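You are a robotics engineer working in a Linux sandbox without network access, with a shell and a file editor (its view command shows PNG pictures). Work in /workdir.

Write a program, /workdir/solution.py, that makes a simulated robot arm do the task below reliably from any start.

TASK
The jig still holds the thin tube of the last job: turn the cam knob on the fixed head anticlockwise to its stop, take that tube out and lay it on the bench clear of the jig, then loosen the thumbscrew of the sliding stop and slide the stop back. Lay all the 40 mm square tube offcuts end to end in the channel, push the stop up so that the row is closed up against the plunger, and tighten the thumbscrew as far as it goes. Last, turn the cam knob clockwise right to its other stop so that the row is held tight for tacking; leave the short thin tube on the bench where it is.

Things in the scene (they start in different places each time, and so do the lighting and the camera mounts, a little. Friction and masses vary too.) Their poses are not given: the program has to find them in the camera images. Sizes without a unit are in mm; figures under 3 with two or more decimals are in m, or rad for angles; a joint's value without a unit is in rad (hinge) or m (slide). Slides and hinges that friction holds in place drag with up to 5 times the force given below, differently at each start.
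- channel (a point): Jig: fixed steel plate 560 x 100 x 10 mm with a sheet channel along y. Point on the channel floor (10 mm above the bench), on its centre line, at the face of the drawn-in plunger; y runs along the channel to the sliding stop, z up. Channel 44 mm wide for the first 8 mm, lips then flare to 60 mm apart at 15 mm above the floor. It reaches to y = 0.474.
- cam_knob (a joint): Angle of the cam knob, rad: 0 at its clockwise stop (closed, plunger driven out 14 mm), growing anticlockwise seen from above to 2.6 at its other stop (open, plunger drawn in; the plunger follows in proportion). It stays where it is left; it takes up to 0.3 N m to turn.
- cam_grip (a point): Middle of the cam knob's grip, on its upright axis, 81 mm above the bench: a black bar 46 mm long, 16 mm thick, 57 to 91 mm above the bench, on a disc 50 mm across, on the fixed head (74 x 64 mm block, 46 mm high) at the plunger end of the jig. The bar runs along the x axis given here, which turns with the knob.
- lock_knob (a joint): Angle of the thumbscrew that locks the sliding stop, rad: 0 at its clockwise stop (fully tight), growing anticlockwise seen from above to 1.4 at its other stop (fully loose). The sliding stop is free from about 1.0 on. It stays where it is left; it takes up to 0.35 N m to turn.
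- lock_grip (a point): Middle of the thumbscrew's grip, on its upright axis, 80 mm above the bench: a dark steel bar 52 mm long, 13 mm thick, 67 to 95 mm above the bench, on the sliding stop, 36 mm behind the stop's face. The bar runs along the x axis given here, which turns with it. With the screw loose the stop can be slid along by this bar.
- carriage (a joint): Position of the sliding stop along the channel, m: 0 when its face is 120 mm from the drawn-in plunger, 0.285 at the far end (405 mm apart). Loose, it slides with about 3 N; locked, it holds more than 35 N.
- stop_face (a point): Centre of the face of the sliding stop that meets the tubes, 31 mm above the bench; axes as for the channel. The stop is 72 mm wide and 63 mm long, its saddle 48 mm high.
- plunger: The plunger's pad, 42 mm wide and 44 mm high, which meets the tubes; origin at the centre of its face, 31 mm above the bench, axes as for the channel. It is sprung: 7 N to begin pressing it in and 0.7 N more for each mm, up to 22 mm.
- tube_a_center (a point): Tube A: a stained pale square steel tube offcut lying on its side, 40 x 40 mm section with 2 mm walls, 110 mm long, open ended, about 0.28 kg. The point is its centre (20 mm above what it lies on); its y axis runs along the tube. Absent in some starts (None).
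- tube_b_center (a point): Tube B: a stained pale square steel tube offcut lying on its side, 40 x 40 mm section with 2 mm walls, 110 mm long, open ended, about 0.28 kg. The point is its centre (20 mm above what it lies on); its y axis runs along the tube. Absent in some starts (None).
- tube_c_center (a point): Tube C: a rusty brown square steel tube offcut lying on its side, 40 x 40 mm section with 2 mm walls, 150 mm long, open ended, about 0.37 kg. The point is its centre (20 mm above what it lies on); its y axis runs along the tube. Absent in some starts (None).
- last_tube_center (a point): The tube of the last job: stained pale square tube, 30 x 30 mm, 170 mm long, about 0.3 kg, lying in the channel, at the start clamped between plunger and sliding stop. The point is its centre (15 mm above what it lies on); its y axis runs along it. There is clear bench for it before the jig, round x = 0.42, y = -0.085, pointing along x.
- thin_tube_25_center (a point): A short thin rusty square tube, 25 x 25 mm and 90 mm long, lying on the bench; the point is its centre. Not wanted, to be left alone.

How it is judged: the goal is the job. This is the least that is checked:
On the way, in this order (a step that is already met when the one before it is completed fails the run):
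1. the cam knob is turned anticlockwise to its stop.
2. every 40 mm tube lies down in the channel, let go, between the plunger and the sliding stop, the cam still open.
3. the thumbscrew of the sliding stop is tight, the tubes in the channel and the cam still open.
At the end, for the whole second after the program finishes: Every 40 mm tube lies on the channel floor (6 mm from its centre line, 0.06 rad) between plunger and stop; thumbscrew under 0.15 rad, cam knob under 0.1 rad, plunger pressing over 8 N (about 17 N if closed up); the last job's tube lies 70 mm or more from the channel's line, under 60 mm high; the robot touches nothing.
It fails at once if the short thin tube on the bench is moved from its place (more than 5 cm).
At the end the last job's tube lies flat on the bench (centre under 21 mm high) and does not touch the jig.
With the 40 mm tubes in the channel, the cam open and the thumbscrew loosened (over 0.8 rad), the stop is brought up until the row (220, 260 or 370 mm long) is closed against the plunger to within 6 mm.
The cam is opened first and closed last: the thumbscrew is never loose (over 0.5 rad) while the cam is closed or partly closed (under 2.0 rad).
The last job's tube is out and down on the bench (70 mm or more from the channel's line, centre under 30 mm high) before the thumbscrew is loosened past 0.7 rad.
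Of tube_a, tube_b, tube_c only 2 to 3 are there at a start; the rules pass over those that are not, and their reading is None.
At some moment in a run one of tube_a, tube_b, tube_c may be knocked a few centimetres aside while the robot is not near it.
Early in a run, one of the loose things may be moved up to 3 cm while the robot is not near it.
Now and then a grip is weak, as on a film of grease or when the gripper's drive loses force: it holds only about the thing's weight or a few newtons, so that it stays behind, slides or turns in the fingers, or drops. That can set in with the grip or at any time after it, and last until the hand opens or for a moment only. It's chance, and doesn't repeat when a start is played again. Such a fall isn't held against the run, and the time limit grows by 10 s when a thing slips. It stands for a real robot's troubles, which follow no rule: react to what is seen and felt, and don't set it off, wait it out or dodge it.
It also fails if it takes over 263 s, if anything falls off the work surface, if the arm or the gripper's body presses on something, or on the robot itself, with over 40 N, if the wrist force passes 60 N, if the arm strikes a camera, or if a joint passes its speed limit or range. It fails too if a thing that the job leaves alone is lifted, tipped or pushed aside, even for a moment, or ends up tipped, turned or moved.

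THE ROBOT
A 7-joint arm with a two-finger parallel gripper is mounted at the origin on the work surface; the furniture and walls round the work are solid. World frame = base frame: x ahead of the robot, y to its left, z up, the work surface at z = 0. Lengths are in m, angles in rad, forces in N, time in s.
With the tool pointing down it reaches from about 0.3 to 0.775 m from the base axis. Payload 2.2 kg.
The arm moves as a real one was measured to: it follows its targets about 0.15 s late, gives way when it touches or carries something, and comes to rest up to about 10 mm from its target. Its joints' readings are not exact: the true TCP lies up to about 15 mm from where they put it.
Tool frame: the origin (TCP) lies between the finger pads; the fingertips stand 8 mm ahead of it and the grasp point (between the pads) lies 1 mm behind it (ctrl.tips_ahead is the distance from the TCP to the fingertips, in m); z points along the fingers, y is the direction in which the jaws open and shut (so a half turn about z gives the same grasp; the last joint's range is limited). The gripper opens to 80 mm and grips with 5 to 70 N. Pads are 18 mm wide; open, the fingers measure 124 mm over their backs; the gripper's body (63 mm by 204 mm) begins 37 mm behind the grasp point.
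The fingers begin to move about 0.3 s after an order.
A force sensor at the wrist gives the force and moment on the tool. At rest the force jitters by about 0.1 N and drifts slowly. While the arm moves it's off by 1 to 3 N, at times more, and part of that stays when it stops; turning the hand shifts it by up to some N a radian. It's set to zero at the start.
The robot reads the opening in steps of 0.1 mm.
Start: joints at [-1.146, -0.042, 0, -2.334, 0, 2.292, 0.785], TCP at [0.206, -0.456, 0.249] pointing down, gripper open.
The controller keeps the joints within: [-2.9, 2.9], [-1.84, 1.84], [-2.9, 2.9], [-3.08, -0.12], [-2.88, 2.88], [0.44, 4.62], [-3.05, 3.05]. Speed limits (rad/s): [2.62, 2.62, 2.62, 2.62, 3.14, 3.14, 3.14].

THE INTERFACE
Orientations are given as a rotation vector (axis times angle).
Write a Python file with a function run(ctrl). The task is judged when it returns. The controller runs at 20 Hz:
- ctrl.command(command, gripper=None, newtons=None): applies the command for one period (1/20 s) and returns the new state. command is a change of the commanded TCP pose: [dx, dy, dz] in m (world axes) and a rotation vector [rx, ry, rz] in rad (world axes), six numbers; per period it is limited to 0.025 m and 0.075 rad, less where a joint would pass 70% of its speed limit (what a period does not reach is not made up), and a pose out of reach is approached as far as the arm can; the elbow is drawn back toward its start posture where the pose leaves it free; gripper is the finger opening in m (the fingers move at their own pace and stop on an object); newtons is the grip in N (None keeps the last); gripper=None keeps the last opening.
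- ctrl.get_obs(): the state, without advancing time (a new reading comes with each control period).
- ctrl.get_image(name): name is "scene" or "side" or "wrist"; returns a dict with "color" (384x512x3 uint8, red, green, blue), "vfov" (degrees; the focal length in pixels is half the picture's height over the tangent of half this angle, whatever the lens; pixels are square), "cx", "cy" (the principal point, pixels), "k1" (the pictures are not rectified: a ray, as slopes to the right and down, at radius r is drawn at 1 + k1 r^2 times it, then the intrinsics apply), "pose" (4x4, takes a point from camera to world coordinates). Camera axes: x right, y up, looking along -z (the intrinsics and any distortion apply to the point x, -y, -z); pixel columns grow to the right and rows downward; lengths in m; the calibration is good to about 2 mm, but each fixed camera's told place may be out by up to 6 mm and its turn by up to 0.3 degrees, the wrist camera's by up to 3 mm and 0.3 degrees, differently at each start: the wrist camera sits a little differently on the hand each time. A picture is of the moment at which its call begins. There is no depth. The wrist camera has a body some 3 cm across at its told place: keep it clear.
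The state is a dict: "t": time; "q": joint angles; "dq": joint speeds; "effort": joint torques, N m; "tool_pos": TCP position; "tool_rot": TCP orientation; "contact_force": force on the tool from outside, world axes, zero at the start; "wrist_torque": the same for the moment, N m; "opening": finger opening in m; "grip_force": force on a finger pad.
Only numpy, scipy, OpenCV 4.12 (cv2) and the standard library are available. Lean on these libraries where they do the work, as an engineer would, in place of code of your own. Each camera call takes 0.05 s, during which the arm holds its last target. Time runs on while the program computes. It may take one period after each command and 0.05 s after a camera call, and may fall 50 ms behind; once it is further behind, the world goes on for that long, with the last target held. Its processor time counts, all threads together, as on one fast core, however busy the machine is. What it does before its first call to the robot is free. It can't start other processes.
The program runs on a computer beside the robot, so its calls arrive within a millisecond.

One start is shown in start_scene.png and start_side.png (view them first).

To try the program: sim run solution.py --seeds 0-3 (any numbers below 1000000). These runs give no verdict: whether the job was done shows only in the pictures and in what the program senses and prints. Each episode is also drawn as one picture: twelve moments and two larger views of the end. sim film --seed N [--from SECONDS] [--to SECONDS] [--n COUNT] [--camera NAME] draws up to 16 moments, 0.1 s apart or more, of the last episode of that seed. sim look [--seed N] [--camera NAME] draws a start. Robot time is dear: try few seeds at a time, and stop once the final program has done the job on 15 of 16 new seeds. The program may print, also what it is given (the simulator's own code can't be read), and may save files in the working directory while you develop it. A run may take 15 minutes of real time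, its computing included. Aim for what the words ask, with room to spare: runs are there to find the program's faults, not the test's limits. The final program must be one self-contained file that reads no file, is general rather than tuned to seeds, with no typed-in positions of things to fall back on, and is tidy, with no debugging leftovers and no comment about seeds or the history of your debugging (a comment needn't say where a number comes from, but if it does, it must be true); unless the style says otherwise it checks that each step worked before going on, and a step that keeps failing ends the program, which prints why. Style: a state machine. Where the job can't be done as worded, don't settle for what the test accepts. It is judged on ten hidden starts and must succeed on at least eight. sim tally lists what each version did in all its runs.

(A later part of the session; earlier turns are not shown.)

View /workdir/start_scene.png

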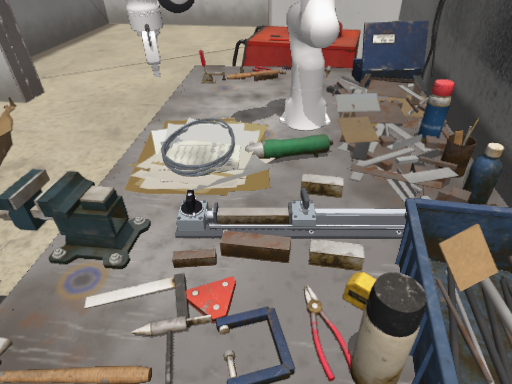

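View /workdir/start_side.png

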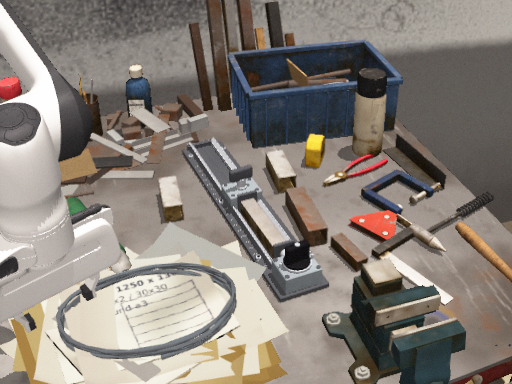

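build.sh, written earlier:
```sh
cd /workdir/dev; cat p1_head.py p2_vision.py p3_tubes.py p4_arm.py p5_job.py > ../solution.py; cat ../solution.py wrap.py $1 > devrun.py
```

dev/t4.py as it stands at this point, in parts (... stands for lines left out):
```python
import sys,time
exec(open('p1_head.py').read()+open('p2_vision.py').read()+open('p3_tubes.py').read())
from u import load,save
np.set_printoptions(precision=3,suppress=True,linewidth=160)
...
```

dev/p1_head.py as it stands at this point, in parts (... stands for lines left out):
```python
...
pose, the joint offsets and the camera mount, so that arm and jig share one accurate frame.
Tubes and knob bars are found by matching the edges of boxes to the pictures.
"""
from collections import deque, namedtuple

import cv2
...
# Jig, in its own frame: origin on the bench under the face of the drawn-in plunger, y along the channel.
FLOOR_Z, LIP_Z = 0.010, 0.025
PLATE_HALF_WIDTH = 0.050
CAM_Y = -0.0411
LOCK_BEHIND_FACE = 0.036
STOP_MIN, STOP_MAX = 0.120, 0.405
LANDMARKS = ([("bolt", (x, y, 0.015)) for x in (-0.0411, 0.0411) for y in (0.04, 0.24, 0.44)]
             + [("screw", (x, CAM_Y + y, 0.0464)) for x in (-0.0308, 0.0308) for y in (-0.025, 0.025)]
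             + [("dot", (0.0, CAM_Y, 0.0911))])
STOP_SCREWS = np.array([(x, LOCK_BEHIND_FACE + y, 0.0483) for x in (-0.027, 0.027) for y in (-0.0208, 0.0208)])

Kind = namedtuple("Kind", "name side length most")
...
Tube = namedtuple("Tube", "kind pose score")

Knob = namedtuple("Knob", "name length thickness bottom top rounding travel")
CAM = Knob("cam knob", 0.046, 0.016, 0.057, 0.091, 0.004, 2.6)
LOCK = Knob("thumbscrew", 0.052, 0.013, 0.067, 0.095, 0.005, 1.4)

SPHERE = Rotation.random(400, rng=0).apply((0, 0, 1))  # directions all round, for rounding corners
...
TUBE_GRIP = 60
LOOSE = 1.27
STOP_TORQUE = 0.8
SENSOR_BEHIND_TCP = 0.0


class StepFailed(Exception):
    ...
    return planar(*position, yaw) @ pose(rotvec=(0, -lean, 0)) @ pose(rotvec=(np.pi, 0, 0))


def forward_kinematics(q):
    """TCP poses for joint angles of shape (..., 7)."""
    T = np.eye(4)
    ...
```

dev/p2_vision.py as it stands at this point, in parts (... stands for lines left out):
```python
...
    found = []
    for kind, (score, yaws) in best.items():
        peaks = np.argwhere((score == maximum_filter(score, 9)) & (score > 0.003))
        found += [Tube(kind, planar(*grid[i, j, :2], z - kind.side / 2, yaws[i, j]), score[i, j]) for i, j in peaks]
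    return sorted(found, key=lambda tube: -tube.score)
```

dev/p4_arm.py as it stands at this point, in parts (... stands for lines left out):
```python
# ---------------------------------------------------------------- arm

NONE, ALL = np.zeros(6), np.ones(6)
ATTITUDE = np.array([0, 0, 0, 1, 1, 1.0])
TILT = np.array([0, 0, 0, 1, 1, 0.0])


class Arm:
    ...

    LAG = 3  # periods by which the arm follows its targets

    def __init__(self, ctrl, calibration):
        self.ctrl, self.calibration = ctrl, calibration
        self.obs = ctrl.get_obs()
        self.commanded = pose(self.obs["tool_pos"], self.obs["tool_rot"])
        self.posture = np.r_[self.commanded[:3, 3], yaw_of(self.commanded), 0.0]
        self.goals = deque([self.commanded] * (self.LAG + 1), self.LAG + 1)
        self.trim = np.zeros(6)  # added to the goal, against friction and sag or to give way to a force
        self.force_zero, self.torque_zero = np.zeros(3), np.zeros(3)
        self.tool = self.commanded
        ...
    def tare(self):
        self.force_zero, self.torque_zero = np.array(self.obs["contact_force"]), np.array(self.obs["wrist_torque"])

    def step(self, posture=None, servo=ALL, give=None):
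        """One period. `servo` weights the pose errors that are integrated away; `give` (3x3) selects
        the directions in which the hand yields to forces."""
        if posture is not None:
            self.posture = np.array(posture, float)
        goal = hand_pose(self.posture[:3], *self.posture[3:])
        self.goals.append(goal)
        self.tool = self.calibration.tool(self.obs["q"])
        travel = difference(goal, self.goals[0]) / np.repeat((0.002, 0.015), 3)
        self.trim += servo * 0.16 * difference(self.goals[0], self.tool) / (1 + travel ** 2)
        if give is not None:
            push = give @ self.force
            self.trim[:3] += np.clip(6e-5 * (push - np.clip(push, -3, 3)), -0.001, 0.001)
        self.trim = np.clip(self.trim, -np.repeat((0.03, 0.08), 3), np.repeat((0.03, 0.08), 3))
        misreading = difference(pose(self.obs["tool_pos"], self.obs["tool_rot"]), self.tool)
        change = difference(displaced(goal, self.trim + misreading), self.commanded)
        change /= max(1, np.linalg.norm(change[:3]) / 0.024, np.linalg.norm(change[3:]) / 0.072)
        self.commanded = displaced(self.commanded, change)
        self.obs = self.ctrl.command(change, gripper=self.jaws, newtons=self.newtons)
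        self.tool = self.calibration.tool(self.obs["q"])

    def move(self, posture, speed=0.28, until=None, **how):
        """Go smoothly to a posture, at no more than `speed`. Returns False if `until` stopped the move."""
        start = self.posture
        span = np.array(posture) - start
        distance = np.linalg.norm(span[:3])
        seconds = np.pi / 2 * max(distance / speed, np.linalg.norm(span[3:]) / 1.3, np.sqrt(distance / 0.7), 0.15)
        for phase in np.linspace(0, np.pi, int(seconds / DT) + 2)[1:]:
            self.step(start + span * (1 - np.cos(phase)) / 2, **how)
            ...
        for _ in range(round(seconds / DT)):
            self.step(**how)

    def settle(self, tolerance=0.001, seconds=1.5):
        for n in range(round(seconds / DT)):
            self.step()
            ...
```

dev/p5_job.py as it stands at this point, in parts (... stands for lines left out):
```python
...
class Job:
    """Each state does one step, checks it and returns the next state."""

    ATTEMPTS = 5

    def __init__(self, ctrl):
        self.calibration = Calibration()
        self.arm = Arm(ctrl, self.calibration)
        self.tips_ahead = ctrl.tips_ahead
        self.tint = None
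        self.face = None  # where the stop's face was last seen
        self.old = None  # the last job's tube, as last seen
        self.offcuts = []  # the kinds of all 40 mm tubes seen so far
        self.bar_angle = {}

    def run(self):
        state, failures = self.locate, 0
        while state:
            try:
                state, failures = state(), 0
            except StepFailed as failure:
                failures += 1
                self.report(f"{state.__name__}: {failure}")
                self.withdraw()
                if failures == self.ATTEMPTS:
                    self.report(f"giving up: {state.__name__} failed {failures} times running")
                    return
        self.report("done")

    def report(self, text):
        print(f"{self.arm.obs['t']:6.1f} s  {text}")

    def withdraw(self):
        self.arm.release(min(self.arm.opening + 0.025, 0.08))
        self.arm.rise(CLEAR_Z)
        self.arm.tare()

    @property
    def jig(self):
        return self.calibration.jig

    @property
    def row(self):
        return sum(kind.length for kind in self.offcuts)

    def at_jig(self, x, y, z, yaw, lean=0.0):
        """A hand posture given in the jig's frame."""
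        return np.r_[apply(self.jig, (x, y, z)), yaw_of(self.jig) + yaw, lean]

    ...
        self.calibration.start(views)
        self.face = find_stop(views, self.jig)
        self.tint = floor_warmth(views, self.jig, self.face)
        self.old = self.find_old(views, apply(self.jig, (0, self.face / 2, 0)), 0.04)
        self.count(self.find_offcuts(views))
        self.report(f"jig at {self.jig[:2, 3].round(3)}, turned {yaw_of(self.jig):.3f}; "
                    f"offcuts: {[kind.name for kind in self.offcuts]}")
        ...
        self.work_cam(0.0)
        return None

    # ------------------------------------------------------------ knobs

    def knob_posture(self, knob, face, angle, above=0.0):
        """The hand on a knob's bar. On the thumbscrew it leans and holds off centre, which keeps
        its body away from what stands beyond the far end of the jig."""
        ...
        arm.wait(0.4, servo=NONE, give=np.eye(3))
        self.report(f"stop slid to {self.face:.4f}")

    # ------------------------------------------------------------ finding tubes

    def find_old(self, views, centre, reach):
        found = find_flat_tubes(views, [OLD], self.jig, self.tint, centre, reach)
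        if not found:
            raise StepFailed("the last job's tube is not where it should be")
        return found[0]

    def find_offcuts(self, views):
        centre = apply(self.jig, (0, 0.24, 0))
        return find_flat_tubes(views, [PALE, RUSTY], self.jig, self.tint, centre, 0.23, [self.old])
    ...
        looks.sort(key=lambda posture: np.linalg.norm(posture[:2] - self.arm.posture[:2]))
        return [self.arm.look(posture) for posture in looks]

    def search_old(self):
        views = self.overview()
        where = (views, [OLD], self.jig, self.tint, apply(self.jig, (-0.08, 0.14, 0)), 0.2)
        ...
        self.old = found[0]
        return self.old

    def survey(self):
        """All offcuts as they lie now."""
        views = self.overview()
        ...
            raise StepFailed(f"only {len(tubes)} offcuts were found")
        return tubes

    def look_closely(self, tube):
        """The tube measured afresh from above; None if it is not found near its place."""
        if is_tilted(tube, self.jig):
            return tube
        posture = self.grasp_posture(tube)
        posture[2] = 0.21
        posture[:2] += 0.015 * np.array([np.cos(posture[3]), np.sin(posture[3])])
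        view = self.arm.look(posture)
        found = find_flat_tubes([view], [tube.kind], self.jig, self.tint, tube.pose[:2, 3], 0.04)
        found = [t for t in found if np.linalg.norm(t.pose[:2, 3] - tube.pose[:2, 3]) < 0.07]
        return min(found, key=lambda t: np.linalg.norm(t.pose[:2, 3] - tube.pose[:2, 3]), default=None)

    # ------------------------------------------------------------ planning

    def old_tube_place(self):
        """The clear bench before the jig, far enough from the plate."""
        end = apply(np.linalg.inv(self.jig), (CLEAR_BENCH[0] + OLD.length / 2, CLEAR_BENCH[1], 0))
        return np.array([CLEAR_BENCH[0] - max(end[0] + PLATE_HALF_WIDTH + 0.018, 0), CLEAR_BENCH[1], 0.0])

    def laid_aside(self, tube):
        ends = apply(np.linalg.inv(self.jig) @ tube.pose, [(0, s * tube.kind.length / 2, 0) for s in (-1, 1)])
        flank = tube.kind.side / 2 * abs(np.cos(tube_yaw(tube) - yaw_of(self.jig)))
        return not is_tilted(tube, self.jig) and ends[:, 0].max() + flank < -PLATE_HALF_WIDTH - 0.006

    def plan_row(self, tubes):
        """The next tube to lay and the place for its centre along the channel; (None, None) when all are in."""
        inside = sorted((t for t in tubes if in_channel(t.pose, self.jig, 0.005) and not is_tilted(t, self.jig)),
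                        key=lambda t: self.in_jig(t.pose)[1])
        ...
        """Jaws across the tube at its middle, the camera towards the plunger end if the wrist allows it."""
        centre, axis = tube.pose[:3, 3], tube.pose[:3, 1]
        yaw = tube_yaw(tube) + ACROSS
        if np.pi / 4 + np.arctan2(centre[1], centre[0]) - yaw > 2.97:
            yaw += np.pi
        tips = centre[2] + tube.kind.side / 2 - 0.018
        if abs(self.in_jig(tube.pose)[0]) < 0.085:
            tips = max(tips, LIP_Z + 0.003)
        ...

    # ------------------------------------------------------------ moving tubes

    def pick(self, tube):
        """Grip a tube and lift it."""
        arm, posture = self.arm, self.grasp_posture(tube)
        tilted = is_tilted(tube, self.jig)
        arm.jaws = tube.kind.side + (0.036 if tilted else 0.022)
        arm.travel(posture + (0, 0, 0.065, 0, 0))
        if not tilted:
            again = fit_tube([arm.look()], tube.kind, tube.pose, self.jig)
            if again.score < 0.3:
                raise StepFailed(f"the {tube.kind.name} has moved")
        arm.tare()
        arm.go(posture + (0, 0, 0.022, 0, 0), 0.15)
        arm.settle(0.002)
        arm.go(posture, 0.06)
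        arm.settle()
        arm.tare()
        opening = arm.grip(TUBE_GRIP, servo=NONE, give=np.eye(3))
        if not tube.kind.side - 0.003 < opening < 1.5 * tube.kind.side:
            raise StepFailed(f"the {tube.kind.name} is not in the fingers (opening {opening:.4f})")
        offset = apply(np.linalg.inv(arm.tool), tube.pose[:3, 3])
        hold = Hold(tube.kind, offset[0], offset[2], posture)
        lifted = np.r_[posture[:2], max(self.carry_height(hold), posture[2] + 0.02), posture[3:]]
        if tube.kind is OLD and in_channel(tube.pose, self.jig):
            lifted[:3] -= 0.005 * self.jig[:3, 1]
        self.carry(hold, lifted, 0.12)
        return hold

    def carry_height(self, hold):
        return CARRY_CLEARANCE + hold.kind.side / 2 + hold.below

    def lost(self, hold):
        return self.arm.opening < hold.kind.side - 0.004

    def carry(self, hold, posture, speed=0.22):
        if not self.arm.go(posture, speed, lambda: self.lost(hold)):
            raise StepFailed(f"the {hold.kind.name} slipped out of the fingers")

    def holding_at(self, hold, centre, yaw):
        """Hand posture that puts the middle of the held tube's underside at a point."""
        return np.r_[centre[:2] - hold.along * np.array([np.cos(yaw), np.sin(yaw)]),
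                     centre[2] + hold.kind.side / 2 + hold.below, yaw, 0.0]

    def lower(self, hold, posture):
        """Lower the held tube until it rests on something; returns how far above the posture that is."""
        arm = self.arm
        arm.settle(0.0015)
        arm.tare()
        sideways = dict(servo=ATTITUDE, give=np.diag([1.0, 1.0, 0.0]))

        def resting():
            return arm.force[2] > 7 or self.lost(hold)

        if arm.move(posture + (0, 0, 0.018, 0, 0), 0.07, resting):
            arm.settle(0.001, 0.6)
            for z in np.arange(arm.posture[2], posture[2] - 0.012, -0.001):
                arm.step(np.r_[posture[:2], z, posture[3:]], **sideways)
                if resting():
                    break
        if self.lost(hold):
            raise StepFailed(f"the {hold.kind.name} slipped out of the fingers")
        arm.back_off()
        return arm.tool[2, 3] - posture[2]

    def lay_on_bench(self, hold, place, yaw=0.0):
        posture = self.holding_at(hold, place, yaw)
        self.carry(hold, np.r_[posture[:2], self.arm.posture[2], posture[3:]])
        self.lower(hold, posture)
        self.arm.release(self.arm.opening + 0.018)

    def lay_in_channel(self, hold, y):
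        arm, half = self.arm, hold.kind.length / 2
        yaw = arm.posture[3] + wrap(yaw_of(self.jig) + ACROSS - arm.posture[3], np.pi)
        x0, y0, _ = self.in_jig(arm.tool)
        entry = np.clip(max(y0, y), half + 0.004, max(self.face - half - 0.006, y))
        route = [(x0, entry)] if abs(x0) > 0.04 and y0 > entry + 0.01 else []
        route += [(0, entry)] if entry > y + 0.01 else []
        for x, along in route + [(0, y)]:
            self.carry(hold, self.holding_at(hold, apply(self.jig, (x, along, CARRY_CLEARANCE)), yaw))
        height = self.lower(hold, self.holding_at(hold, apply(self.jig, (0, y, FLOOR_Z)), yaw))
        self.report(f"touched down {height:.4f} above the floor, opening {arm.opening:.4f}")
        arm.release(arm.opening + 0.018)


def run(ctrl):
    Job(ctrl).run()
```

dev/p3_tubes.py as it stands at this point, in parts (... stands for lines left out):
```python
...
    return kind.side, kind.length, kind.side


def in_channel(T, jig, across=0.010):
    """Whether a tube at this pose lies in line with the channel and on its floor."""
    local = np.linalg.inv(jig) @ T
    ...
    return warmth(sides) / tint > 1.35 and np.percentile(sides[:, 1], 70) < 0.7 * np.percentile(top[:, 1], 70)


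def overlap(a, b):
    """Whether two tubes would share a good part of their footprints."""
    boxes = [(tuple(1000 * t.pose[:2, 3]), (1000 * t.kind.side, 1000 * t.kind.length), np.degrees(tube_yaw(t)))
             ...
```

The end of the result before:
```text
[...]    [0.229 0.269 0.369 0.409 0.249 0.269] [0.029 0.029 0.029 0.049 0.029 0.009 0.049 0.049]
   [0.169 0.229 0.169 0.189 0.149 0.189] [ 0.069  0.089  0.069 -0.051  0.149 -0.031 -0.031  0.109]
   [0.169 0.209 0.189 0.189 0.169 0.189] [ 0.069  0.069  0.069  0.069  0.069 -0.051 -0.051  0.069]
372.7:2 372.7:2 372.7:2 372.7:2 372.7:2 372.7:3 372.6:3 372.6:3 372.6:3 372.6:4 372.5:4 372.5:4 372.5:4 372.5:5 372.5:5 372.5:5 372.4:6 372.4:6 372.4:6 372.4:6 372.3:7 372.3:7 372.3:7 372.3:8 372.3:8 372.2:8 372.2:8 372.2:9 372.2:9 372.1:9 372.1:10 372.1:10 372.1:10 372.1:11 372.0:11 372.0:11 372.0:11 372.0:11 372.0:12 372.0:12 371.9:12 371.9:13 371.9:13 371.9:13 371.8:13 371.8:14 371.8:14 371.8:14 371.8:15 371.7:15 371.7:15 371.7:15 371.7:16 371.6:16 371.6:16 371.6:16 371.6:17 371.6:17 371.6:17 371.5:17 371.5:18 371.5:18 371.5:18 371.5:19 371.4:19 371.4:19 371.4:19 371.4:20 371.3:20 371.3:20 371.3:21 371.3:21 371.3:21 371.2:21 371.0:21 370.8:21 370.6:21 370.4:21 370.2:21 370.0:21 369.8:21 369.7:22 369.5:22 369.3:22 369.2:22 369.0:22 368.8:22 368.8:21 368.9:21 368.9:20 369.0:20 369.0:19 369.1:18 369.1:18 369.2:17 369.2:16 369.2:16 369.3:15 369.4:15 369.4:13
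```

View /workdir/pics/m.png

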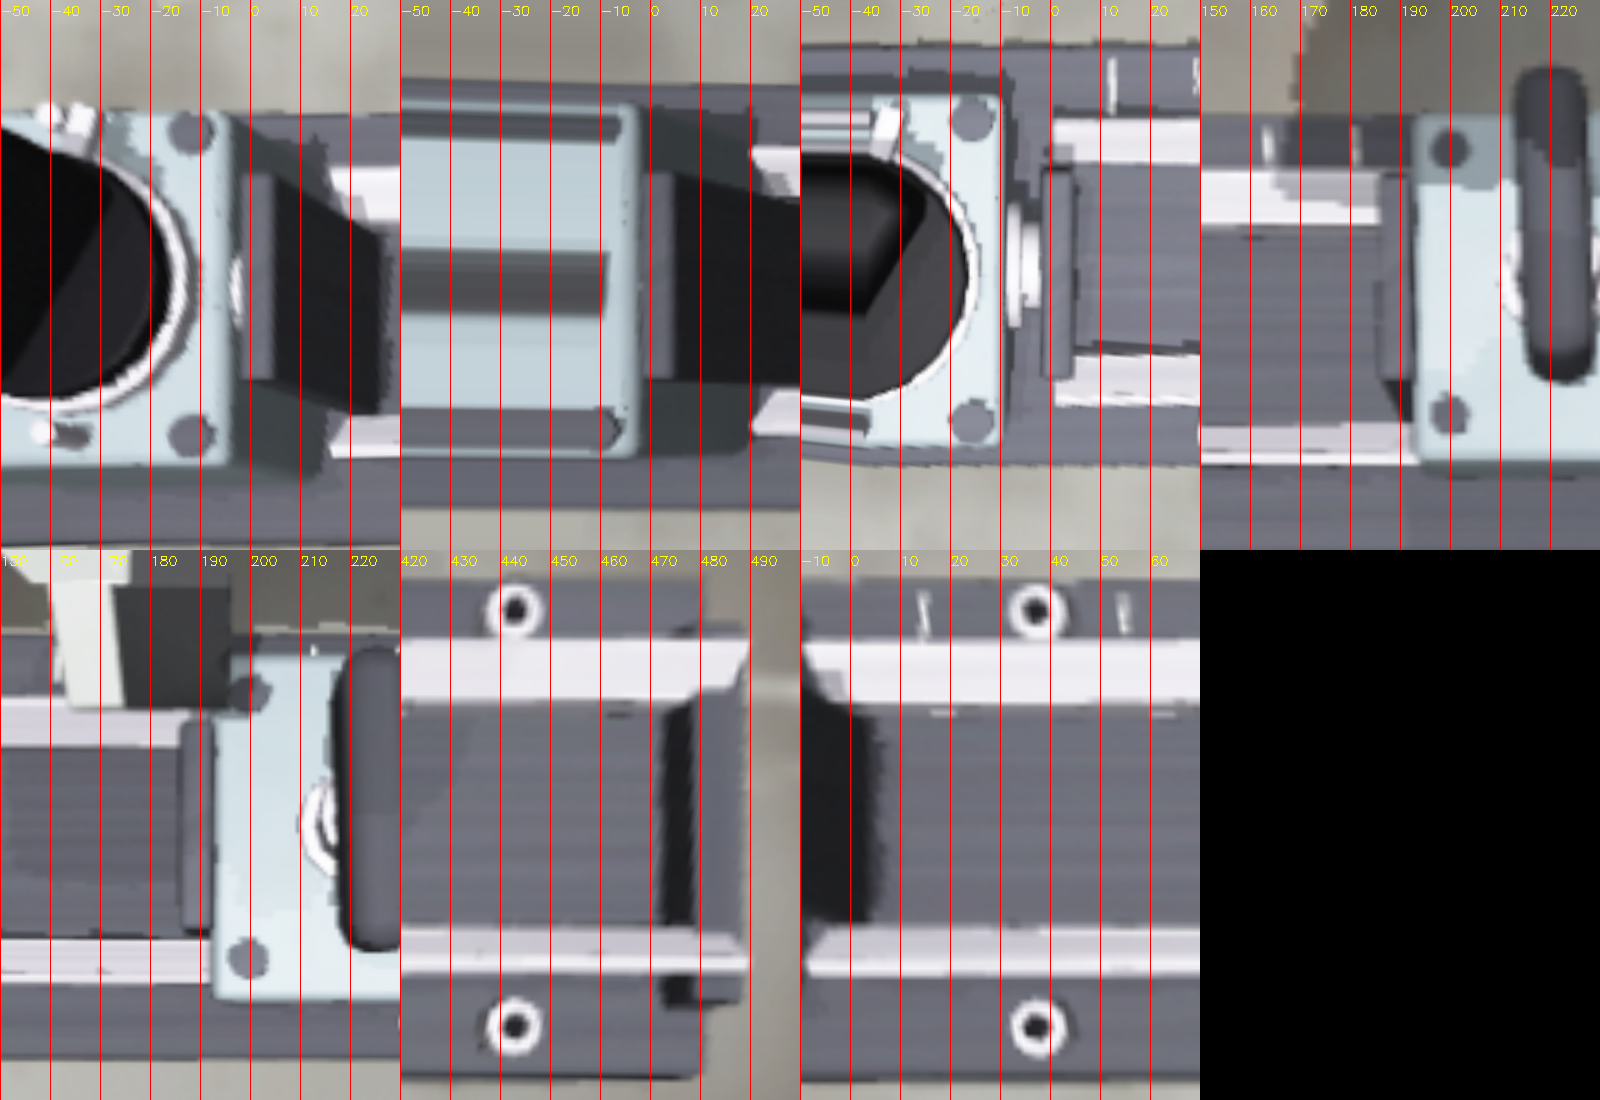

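```bash
cd /workdir/dev; cat > ed.py <<'E'
def sub(f,*pairs):
    s=open(f).read()
    for a,b in zip(pairs[::2],pairs[1::2]):
        assert s.count(a)==1,(f,a,s.count(a))
        s=s.replace(a,b)
    open(f,'w').write(s)
def between(f,a,b,new):
    s=open(f).read();i=s.index(a);j=s.index(b,i) if b else len(s);open(f,'w').write(s[:i]+new+s[j:])
E
python3 - <<'E'
from ed import *
sub('p1_head.py','CAM_Y = -0.0411','CAM_Y = -0.0461','(0.04, 0.24, 0.44)','(0.035, 0.235, 0.435)',
 'STOP_SCREWS = np.array([(x, LOCK_BEHIND_FACE + y, 0.0483) for x in (-0.027, 0.027) for y in (-0.0208, 0.0208)])',
 'STOP_SCREWS = np.array([(x, y, 0.0483) for x in (-0.027, 0.027) for y in (0.0139, 0.0555)])  # from the face',
 'SENSOR_BEHIND_TCP = 0.0\n','','0.091, 0.004, 2.6','0.091, 0.003, 2.6','0.095, 0.005, 1.4','0.095, 0.004, 1.4',
 'DT = 0.05\n','''DT = 0.05
SPEED_LIMITS = np.array([2.62, 2.62, 2.62, 2.62, 3.14, 3.14, 3.14])
DEAD_BAND = np.array([0.004, 0.007, 0.004, 0.007, 0.010, 0.013, 0.010])  # friction leaves each joint this far behind
''')
between('p1_head.py','def forward_kinematics',None,'''def joint_frames(q):
    """Poses of the seven joints' frames, for joint angles of shape (..., 7)."""
    frames, T = [], np.eye(4)
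    for (a, d, alpha), angle in zip(DH, np.moveaxis(q, -1, 0)):
        turn = np.zeros(np.shape(angle) + (4, 4)) + np.eye(4)
        turn[..., 0, 0] = turn[..., 1, 1] = np.cos(angle)
        turn[..., 1, 0] = np.sin(angle)
        turn[..., 0, 1] = -turn[..., 1, 0]
        turn[..., 2, 3] = d
        T = T @ pose((a, 0, 0), (alpha, 0, 0)) @ turn
        frames.append(T)
    return frames


def forward_kinematics(q):
    return joint_frames(q)[-1] @ planar(0, 0, TOOL_LENGTH, TOOL_TWIST)


def jacobian(q):
    frames = np.array(joint_frames(q))
    axes, tcp = frames[:, :3, 2], apply(frames[-1], (0, 0, TOOL_LENGTH))
    return np.hstack([np.cross(axes, tcp - frames[:, :3, 3]), axes]).T


''')
sub('p2_vision.py','''        found += [Tube(kind, planar(*grid[i, j, :2], z - kind.side / 2, yaws[i, j]), score[i, j]) for i, j in peaks]''',
'''        found += [Tube(kind, planar(*grid[i, j, :2], z - kind.side / 2, yaws[i, j]), score[i, j])
                  for i, j in peaks if np.abs(offsets[[i, j]]).max() < reach]''')
between('p4_arm.py','    def step(','    def move(','''    def step(self, posture=None, servo=ALL, give=None):
        """One period. `servo` selects the parts of the pose that are held to the goal, and `give` (3x3)
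        the directions in which the hand yields to forces."""
        if posture is not None:
            self.posture = np.array(posture, float)
        goal = hand_pose(self.posture[:3], *self.posture[3:])
        self.goals.append(goal)
        self.tool = self.calibration.tool(self.obs["q"])
        to_tool = jacobian(self.obs["q"])
        to_joints = np.linalg.pinv(to_tool)
        pace = np.linalg.norm(difference(goal, self.goals[0]) / np.repeat((0.004, 0.03), 3))
        self.trim += servo * 0.10 * difference(self.goals[0], self.tool) / (1 + pace ** 2)
        if give is not None:
            push = give @ self.force
            self.trim[:3] += np.clip(1e-4 * (push - np.clip(push, -3, 3)), -0.001, 0.001)
        self.trim = np.clip(self.trim, -self.MOST_TRIM, self.MOST_TRIM)
        behind = to_joints @ (servo * difference(goal, self.tool))
        friction = to_tool @ (DEAD_BAND * np.clip(behind / 0.003, -1, 1))
        misreading = difference(pose(self.obs["tool_pos"], self.obs["tool_rot"]), self.tool)
        change = difference(displaced(goal, self.trim + friction + misreading), self.commanded)
        change /= max(1, np.linalg.norm(change[:3]) / 0.024, np.linalg.norm(change[3:]) / 0.072,
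                      np.max(np.abs(to_joints @ change) / (0.55 * SPEED_LIMITS * DT)))
        self.commanded = displaced(self.commanded, change)
        self.obs = self.ctrl.command(change, gripper=self.jaws, newtons=self.newtons)
        self.tool = self.calibration.tool(self.obs["q"])

''')
sub('p4_arm.py','its targets\n','its targets\n    MOST_TRIM = np.repeat((0.03, 0.08), 3)\n','against friction and sag or','against sag or','TILT = np.array([0, 0, 0, 1, 1, 0.0])\n','','< 0.012:','< 0.025:',
 'def settle(self, tolerance=0.001, seconds=1.5)','def settle(self, tolerance=0.001, seconds=1.2)')

J='p5_job.py'
between(J,'    def __init__','    def report','''    def __init__(self, ctrl):
        self.calibration = Calibration()
        self.arm = Arm(ctrl, self.calibration)
        self.tips_ahead = ctrl.tips_ahead
        self.tint = None
        self.face = None  # where the stop's face was last seen
        self.bar_angle = {CAM: 0.0, LOCK: 0.0}
        self.old = None  # the last job's tube, as last seen
        self.offcuts = []  # the kinds of all 40 mm tubes seen so far
        self.at_start = []  # the offcuts as they first lay
        self.hold = None

    def run(self):
        state, visits, failures = self.locate, Counter(), 0
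        while state:
            visits[state] += 1
            if failures == self.ATTEMPTS or visits[state] > self.VISITS:
                self.report(f"giving up: the step {state.__name__} keeps failing")
                return
            try:
                state, failures = state(), 0
            except StepFailed as failure:
                failures += 1
                self.report(f"{state.__name__}: {failure}")
                self.withdraw()
        self.report("done")

''')
sub(J,'    ATTEMPTS = 5\n','    ATTEMPTS = 5  # failures in a row\n    VISITS = 14  # times in all that a state may be entered\n')
sub('p1_head.py','import deque','import Counter, deque')
between(J,'    def withdraw','    @property','''    def withdraw(self):
        """After a failure: put back what is still held, let go and rise."""
        if self.hold and not self.lost():
            try:
                self.arm.move(np.r_[self.arm.posture[:2], self.carry_height() + 0.01, self.arm.posture[3:]], 0.1)
                self.set_down(self.hold.picked_at)
            except StepFailed as failure:
                self.report(f"putting back: {failure}")
        self.hold = None
        self.arm.release(min(max(self.arm.opening + 0.02, KNOB_OPENING), 0.08))
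        self.arm.rise(CLEAR_Z)
        self.arm.wait(0.3)
        self.arm.tare()

''')
between(J,'        self.count(self.find_offcuts(views))','    # ------------------------------------------------------------ knobs','''        self.at_start = [tube for tube in self.find_offcuts(views) if not in_channel(tube.pose, self.jig)]
        self.count(self.at_start)
        self.report(f"jig at {self.jig[:2, 3].round(3)}, turned {yaw_of(self.jig):.3f}; "
                    f"offcuts: {[kind.name for kind in self.offcuts]}")
        return self.open_cam

    def open_cam(self):
        self.work_cam(CAM.travel)
        return self.remove_old_tube

    def remove_old_tube(self):
        """Lay the last job's tube on the bench, from wherever it is."""
        views = self.overview()
        self.old = self.search_old(views)
        if not self.laid_aside(self.old):
            place = self.old_tube_place(self.find_offcuts(views))
            self.pick(self.look_closely(self.old))
            self.set_down(self.holding_at(place, 0.0))
            views = [self.arm.look(self.at_jig(-0.03, self.face + 0.07, 0.25, 0.0))]
            self.old = fit_tube(views, OLD, planar(*place[:2], OLD.side / 2, np.pi / 2), self.jig)
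            if self.old.score < 0.35 or not self.laid_aside(self.old):
                raise StepFailed("the last job's tube is not seen lying flat where it was put")
        self.report("the last job's tube is on the bench")
        return self.open_stop

    def open_stop(self):
        """Loosen the thumbscrew and slide the stop back far enough for the row."""
        room = min(self.row + 0.050, STOP_MAX - 0.004)
        self.grip_thumbscrew()
        self.slide(room)
        self.let_go()
        self.see_stop()
        if self.face < room - 0.006:
            raise StepFailed(f"the stop stands at {self.face:.3f}, short of {room:.3f}")
        self.report(f"the stop is back at {self.face:.3f}")
        return self.load

    def load(self):
        """Look at all offcuts and lay the next one in the channel."""
        tubes = self.survey()
        if self.face < self.row + 0.020:
            return self.open_stop
        tube, y = self.plan_row(tubes)
        if tube is None:
            self.report("all offcuts lie in the channel")
            return self.close_up
        self.pick(self.look_closely(tube))
        if self.arm.opening > tube.kind.side + 0.003:
            self.lay_flat(tubes)
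        else:
            self.lay_in_channel(y)
        return self.load

    def close_up(self):
        """Push the row up against the plunger and tighten the thumbscrew."""
        self.grip_thumbscrew()
        self.slide(self.row - 0.0025)
        self.check_stop_came_along()
        self.turn(LOCK, 0.0, to_stop=True)
        self.let_go()
        angle = self.see_stop()
        if abs(angle) > 0.15:
            raise StepFailed(f"the thumbscrew is seen at {angle:.2f} rad")
        if not -0.006 < self.face - self.row < 0.002:
            raise StepFailed(f"the stop stands at {self.face:.3f} for a row of {self.row:.3f}")
        self.report(f"stop locked at {self.face:.4f} for a row of {self.row:.3f}; thumbscrew seen at {angle:.2f} rad")
        return self.check_row

    def check_row(self):
        """Before the cam is closed: tubes must fill the channel from the plunger to the stop."""
        view = self.arm.look(self.at_jig(0.02, self.face / 2, 0.30, 0.0))
        if row_is_unbroken(view, self.jig, self.tint, self.face):
            return self.close_cam
        self.report("there is a gap in the row")
        return self.open_stop

    def close_cam(self):
        self.work_cam(0.0)
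        return None

''')
between(J,'    def knob_posture','    # ------------------------------------------------------------ finding','''    def knob_y(self, knob):
        return CAM_Y if knob is CAM else self.face + LOCK_BEHIND_FACE

    def knob_posture(self, knob, angle, above=0.0):
        """The hand on a knob's bar. On the thumbscrew it leans and holds off centre, which keeps
        its body away from what stands beyond the far end of the jig."""
        off, z, lean = (0.0, 0.081, 0.0) if knob is CAM else (0.006, 0.085, 0.5)
        return self.at_jig(-off * np.cos(angle), self.knob_y(knob) - off * np.sin(angle), z + above, angle, lean)

    def look_at_knob(self, knob):
        posture = self.knob_posture(knob, self.bar_angle[knob], 0.10)
        back = 0.035 if knob is CAM else 0.015
        posture[:3] += apply(planar(0, 0, 0, posture[3]), (-back, 0.015, 0))
        return self.arm.look(posture)

    def see_bar(self, knob, views):
        angle = find_bar_angle(views, knob, self.jig, self.knob_y(knob))
        self.bar_angle[knob] = float(np.clip(angle, 0, knob.travel))
        return angle

    def see_stop(self):
        """Measure the stop's place from above; returns the thumbscrew's angle."""
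        views = [self.look_at_knob(LOCK)]
        try:
            self.face = find_stop(views, self.jig)
        except StepFailed:
            views += [self.arm.look(self.at_jig(0.0, y, 0.28, 0.0)) for y in (0.38, 0.25)]
            self.face = find_stop(views, self.jig)
        return self.see_bar(LOCK, views)

    def work_cam(self, target):
        self.arm.jaws = KNOB_OPENING
        self.see_bar(CAM, [self.look_at_knob(CAM)])
        self.grip_bar(CAM)
        self.turn(CAM, target, to_stop=True)
        self.let_go()
        angle = self.see_bar(CAM, [self.look_at_knob(CAM)])
        if abs(angle - target) > 0.15:
            raise StepFailed(f"the cam knob is seen at {angle:.2f} rad")
        self.report(f"cam knob seen at {angle:.2f} rad")

    def grip_thumbscrew(self):
        """Take hold of the thumbscrew and have it loose."""
        self.arm.jaws = KNOB_OPENING
        self.see_stop()
        self.grip_bar(LOCK)
        if self.felt_angle(LOCK) < LOOSE - 0.12:
            self.turn(LOCK, LOOSE)

    def grip_bar(self, knob):
        arm, angle = self.arm, self.bar_angle[knob]
        arm.travel(self.knob_posture(knob, angle, 0.035))
        arm.settle(0.003)
        arm.tare()
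        arm.go(self.knob_posture(knob, angle), 0.10)
        arm.settle()
        arm.tare()
        arm.grip(70, servo=NONE, give=np.eye(3))
        self.check_bar(knob)

    def check_bar(self, knob):
        if abs(self.arm.opening - knob.thickness) > 0.003:
            raise StepFailed(f"the {knob.name} is not square in the fingers (opening {self.arm.opening:.4f})")

    def let_go(self):
        self.arm.release(KNOB_OPENING)

    def felt_angle(self, knob):
        """Angle of the held bar, from the heading of the jaws."""
        across = self.arm.tool[:3, 1]
        return knob.travel / 2 + wrap(np.arctan2(across[0], -across[1]) - yaw_of(self.jig) - knob.travel / 2)

    def knob_torque(self, knob):
        """Moment on the hand about the knob's axis; the sensor sits at the flange."""
        lever = apply(self.arm.tool, (0, 0, -TOOL_LENGTH)) - apply(self.jig, (0, self.knob_y(knob), 0))
        return (self.arm.torque + np.cross(lever, self.arm.force))[2]

    def turn(self, knob, target, to_stop=False):
        """Turn the held knob to an angle, or on until it is felt to stand against its stop there."""
        arm, angle = self.arm, self.bar_angle[knob]
        sense = np.sign(target - knob.travel / 2)
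        speed, pressed = 0.0, 0

        def step():
            arm.step(self.knob_posture(knob, angle), servo=NONE, give=np.eye(3))
            self.bar_angle[knob] = float(np.clip(self.felt_angle(knob), 0, knob.travel))
            return -sense * self.knob_torque(knob), sense * (target - self.felt_angle(knob))

        while pressed < 2:
            speed = min(speed + 0.1, 1.0 if knob is CAM else 0.7, max(0.2, 2.5 * sense * (target - angle)))
            angle += sense * speed * DT
            resistance, left = step()
            self.check_bar(knob)
            if not to_stop and left < 0.04:
                break
            if resistance > 2 * STOP_TORQUE or np.linalg.norm(arm.force) > 40 or sense * (angle - target) > 0.35:
                raise StepFailed(f"the {knob.name} does not turn as it should at {self.felt_angle(knob):.2f} rad")
            pressed = pressed + 1 if resistance > STOP_TORQUE and left < 0.06 else 0
        self.report(f"{knob.name} turned to {self.felt_angle(knob):.3f} rad")
        angle = self.felt_angle(knob) + sense * 0.015
        for _ in range(5):
            step()

    def slide(self, target):
        """Slide the stop by its bar, giving way sideways. The arm is soft, so it is led by where the hand really is."""
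        arm, along = self.arm, self.jig[:3, 1]
        sideways = np.eye(3) - np.outer(along, along)
        start, offset = arm.posture, self.face - arm.tool[:3, 3] @ along
        first, sense = self.face, np.sign(target - self.face)
        led, speed = 0.0, 0.0
        while sense * (target - self.face) > 0.0005:
            speed = min(speed + 0.01, 0.10, max(0.014, 2.0 * sense * (target - self.face)))
            led += sense * speed * DT
            arm.step(start + np.r_[led * along, 0, 0], servo=0.3 * ATTITUDE, give=sideways)
            self.face = arm.tool[:3, 3] @ along + offset
            self.check_bar(LOCK)
            if np.linalg.norm(arm.force) > 42 or sense * (first + led - self.face) > 0.07:
                break
        self.report(f"stop slid to {self.face:.4f} with {abs(arm.force @ along):.0f} N")
        arm.trim[:3] += 0.005 * sense * along
        arm.move(start + np.r_[(self.face - first) * along, 0, 0], servo=NONE, give=sideways)
        self.bar_angle[LOCK] = float(np.clip(self.felt_angle(LOCK), 0, LOCK.travel))

    def check_stop_came_along(self):
        """With the bar still in hand, make sure that it has not slipped through the fingers."""
        try:
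            seen = find_stop([self.arm.look()], self.jig, self.row - 0.008, self.row + 0.032, least=2)
        except StepFailed:
            return  # the hand hides the saddle; the stop is measured again after tightening
        self.face = seen
        if seen > self.row + 0.001:
            raise StepFailed(f"the stop came only to {seen:.3f} for a row of {self.row:.3f}")

''')
between(J,'    def search_old','    def survey','''    def search_old(self, views):
        where = (views, [OLD], self.jig, self.tint, apply(self.jig, (-0.09, 0.14, 0)), 0.16)
        found = find_flat_tubes(*where) or find_fallen_tubes(*where)
        if not found:
            views.append(self.arm.look(self.at_jig(-0.03, self.face + 0.07, 0.30, 0.0)))
            found = find_flat_tubes(*where) or find_fallen_tubes(*where)
        if not found:
            raise StepFailed("the last job's tube was not found")
        return found[0]

''')
between(J,'    def find_old','    def find_offcuts','')
sub(J,'        self.old = self.find_old(views, apply(self.jig, (0, self.face / 2, 0)), 0.04)\n','        self.old = fit_tube(views, OLD, self.jig @ planar(0, self.face - OLD.length / 2, FLOOR_Z + OLD.side / 2), self.jig)\n')
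between(J,'    def look_closely','    def laid_aside','''    def look_closely(self, tube):
        """The tube measured afresh from just above, as it may have been moved."""
        if is_tilted(tube, self.jig):
            return tube
        posture = self.grasp_posture(tube)
        posture[:3] += apply(planar(0, 0, 0, posture[3]), (0.060 - tube.kind.length / 2, 0, 0))
        posture[2] = 0.165
        self.arm.jaws = tube.kind.side + 0.022
        views = [self.arm.look(posture)]
        found = find_flat_tubes(views, [tube.kind], self.jig, self.tint, tube.pose[:2, 3], 0.045)
        if not found:
            raise StepFailed(f"the {tube.kind.name} is no longer where it was seen")
        return found[0]

    # ------------------------------------------------------------ planning

    def old_tube_place(self, offcuts):
        """The clear bench before the jig, keeping away from the plate and from the offcuts on that side."""
        x, y = CLEAR_BENCH
        for tube in offcuts:
            if self.in_jig(tube.pose)[0] < 0:
                y = max(min(y, tube_ends(tube)[:, 1].min() - 0.055), CLEAR_BENCH[1] - 0.06)
        end = apply(np.linalg.inv(self.jig), (x + OLD.length / 2, y, 0))
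        return np.array([x - max(end[0] + PLATE_HALF_WIDTH + 0.018, 0), y, 0.0])

''')
sub(J,"ends = apply(np.linalg.inv(self.jig) @ tube.pose, [(0, s * tube.kind.length / 2, 0) for s in (-1, 1)])","ends = apply(np.linalg.inv(self.jig), tube_ends(tube))",
'''        if np.pi / 4 + np.arctan2(centre[1], centre[0]) - yaw > 2.97:
            yaw += np.pi
''','''        least = np.pi / 4 + np.arctan2(centre[1], centre[0]) - 3.0  # the last joint's limit
        yaw = yaw + np.pi if yaw < least - 0.25 else max(yaw, least)
''')
between(J,'    def pick(','def run(ctrl)','''    def pick(self, tube):
        """Grip a tube and lift it."""
        arm, posture = self.arm, self.grasp_posture(tube)
        if is_tilted(tube, self.jig):
            arm.jaws = 0.078
            arm.travel(np.r_[posture[:2], CLEAR_Z, posture[3:]])
        arm.go(posture + (0, 0, 0.030, 0, 0), 0.2)
        arm.settle(0.003)
        arm.tare()
        arm.go(posture, 0.08)
        arm.settle(0.0015)
        arm.tare()
        opening = arm.grip(TUBE_GRIP, servo=NONE, give=np.eye(3))
        if not tube.kind.side - 0.003 < opening < 1.5 * tube.kind.side:
            raise StepFailed(f"the {tube.kind.name} is not in the fingers (opening {opening:.4f})")
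        offset = apply(np.linalg.inv(arm.tool), tube.pose[:3, 3])
        self.hold = Hold(tube.kind, offset[0], offset[2], posture)
        lifted = np.r_[posture[:2], max(self.carry_height(), posture[2] + 0.02), posture[3:]]
        if tube.kind is OLD and in_channel(tube.pose, self.jig):
            lifted[:3] -= 0.005 * self.jig[:3, 1]
        self.carry(lifted, 0.12)

    def carry_height(self):
        return CARRY_CLEARANCE + self.hold.kind.side / 2 + self.hold.below

    def lost(self):
        return self.arm.opening < self.hold.kind.side - 0.004

    def check_hold(self):
        if self.lost():
            raise StepFailed(f"the {self.hold.kind.name} slipped out of the fingers")

    def carry(self, posture, speed=0.22):
        self.arm.go(posture, speed, self.lost)
        self.check_hold()

    def holding_at(self, centre, yaw):
        """Hand posture that puts the middle of the held tube's underside at a point."""
        return np.r_[centre[:2] - self.hold.along * np.array([np.cos(yaw), np.sin(yaw)]),
                     centre[2] + self.hold.kind.side / 2 + self.hold.below, yaw, 0.0]

    def set_down(self, posture):
        """Bring the held tube over a posture, lower it until it rests, and let go."""
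        arm = self.arm
        above = np.r_[posture[:2], arm.posture[2], posture[3:]]
        if np.abs(above - arm.posture).max() > 0.001:
            self.carry(above)
        arm.settle(0.0015)
        arm.tare()

        def resting():
            return arm.force[2] > 6 or self.lost()

        if arm.move(posture + (0, 0, 0.012, 0, 0), 0.08, resting):
            for z in np.arange(arm.posture[2], posture[2] - 0.015, -0.001):
                arm.step(np.r_[posture[:2], z, posture[3:]], servo=LEVEL if z > posture[2] + 0.002 else NONE,
                         give=np.diag([1.0, 1.0, 0.0]))
                if resting():
                    break
        arm.back_off()
        self.check_hold()
        height = arm.tool[2, 3] - posture[2]
        if height > 0.025:
            raise StepFailed(f"the {self.hold.kind.name} met something {height:.3f} above its place")
        self.report(f"{self.hold.kind.name} set down, touching {1000 * height:+.1f} mm from the expected height")
        self.hold = None
        arm.release(min(arm.opening + 0.018, 0.08))

    def lay_in_channel(self, y):
        """Cross into the channel's line clear of the thumbscrew, go along it and set the held tube down at y."""
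        arm, half = self.arm, self.hold.kind.length / 2
        yaw = arm.posture[3] + wrap(yaw_of(self.jig) + ACROSS - arm.posture[3], np.pi)
        x0, y0, _ = self.in_jig(arm.tool)
        entry = np.clip(max(y0, y), half + 0.004, max(self.face - half - 0.006, y))
        route = [(x0, entry)] if abs(x0) > 0.04 and y0 > entry + 0.01 else []
        route += [(0, entry)] if entry > y + 0.03 else []
        for x, along in route + [(0, y)]:
            self.carry(self.holding_at(apply(self.jig, (x, along, CARRY_CLEARANCE)), yaw))
        self.set_down(self.holding_at(apply(self.jig, (0, y, FLOOR_Z)), yaw))

    def lay_flat(self, tubes):
        """An offcut that hangs askew in the fingers goes back to a free place on the bench, where it falls flat."""
        others = [t.pose[:2, 3] for t in tubes if not is_tilted(t, self.jig)] + [self.old.pose[:2, 3]]
        home = max(self.at_start, key=lambda t: min(np.linalg.norm(t.pose[:2, 3] - p) for p in others))
        self.set_down(self.holding_at(home.pose[:3, 3] * (1, 1, 0), self.grasp_posture(home)[3]))


''')
sub('p4_arm.py','ATTITUDE = np.array([0, 0, 0, 1, 1, 1.0])\n','ATTITUDE = np.array([0, 0, 0, 1, 1, 1.0])\nLEVEL = np.array([1, 1, 0, 1, 1, 1.0])\n')
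sub('p3_tubes.py','def in_channel','''def tube_ends(tube):
    return apply(tube.pose, [(0, s * tube.kind.length / 2, 0) for s in (-1, 1)])


def in_channel''','def overlap','''def row_is_unbroken(view, jig, tint, face):
    """Whether the channel shows a tube's top, and nowhere its own blue-grey floor, from the plunger to the stop."""
    grid = apply(jig, plane_grid(np.linspace(-0.008, 0.008, 5), np.arange(0.02, face - 0.02, 0.002), FLOOR_Z + PALE.side))
    colours = sample(view.rgb, view.project(grid))
    return all(warmth(part.reshape(-1, 3)) > 1.05 * tint for part in np.array_split(colours, int(face / 0.03), 1))


def overlap''')
E
sh build.sh; cd ..; time sim run dev/devrun.py --seeds 7-8
```

```text
seed 7: ran (162.59 s, 5.84 s of it while the program computed)
  peaks (forces smoothed over 0.04 s; joint_speed as a share of its limit): {'wrist_N': 22.3, 'joint_speed': 0.58}
  printed:
       9.2 s  jig at [ 0.601 -0.196], turned 0.060; offcuts: ['pale offcut', 'pale offcut', 'rusty offcut']
      17.9 s  cam knob turned to 2.612 rad
      20.6 s  cam knob seen at 2.61 rad
      38.1 s  last job's tube set down, touching -1.0 mm from the expected height
      41.2 s  the last job's tube is on the bench
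      48.3 s  thumbscrew turned to 1.239 rad
      51.8 s  stop slid to 0.4006 with 12 N
      58.2 s  the stop is back at 0.403
      71.1 s  rusty offcut set down, touching -0.2 mm from the expected height
      84.8 s  pale offcut set down, touching +0.5 mm from the expected height
      91.2 s  load: the pale offcut is no longer where it was seen
      97.2 s  load: the pale offcut is no longer where it was seen
     103.2 s  load: the pale offcut is no longer where it was seen
     109.2 s  load: the pale offcut is no longer where it was seen
     121.8 s  pale offcut set down, touching -0.6 mm from the expected height
     126.2 s  all offcuts lie in the channel
     136.9 s  stop slid to 0.3676 with 21 N
     140.4 s  thumbscrew turned to -0.029 rad
     146.2 s  stop locked at 0.3675 for a row of 0.370; thumbscrew seen at -0.01 rad
     158.4 s  cam knob turned to -0.016 rad
     161.1 s  cam knob seen at 0.01 rad
     161.1 s  done
    saved r82645
seed 8: ran (121.41 s, 3.21 s of it while the program computed)
  peaks (forces smoothed over 0.04 s; joint_speed as a share of its limit): {'wrist_N': 22.24, 'joint_speed': 0.64}
  printed:
       9.2 s  jig at [ 0.611 -0.185], turned 0.162; offcuts: ['pale offcut', 'rusty offcut']
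      17.8 s  cam knob turned to 2.616 rad
      20.5 s  cam knob seen at 2.59 rad
      37.8 s  last job's tube set down, touching -0.5 mm from the expected height
      40.9 s  the last job's tube is on the bench
      48.0 s  thumbscrew turned to 1.237 rad
      50.7 s  stop slid to 0.3101 with 11 N
      57.0 s  the stop is back at 0.312
      70.0 s  rusty offcut set down, touching -0.3 mm from the expected height
      83.7 s  pale offcut set down, touching -0.5 mm from the expected height
      88.0 s  all offcuts lie in the channel
      98.3 s  stop slid to 0.2576 with 21 N
     101.7 s  thumbscrew turned to -0.020 rad
     104.3 s  stop locked at 0.2570 for a row of 0.260; thumbscrew seen at 0.01 rad
     117.2 s  cam knob turned to -0.025 rad
     119.9 s  cam knob seen at 0.01 rad
     119.9 s  done
    saved r40584
seed 7 drawn, picture: /workdir/pics/film_7_7.png
seed 8 drawn, picture: /workdir/pics/film_7_8.png
2 run

real	1m49.952s
user	0m0.023s
sys	0m0.008s
```

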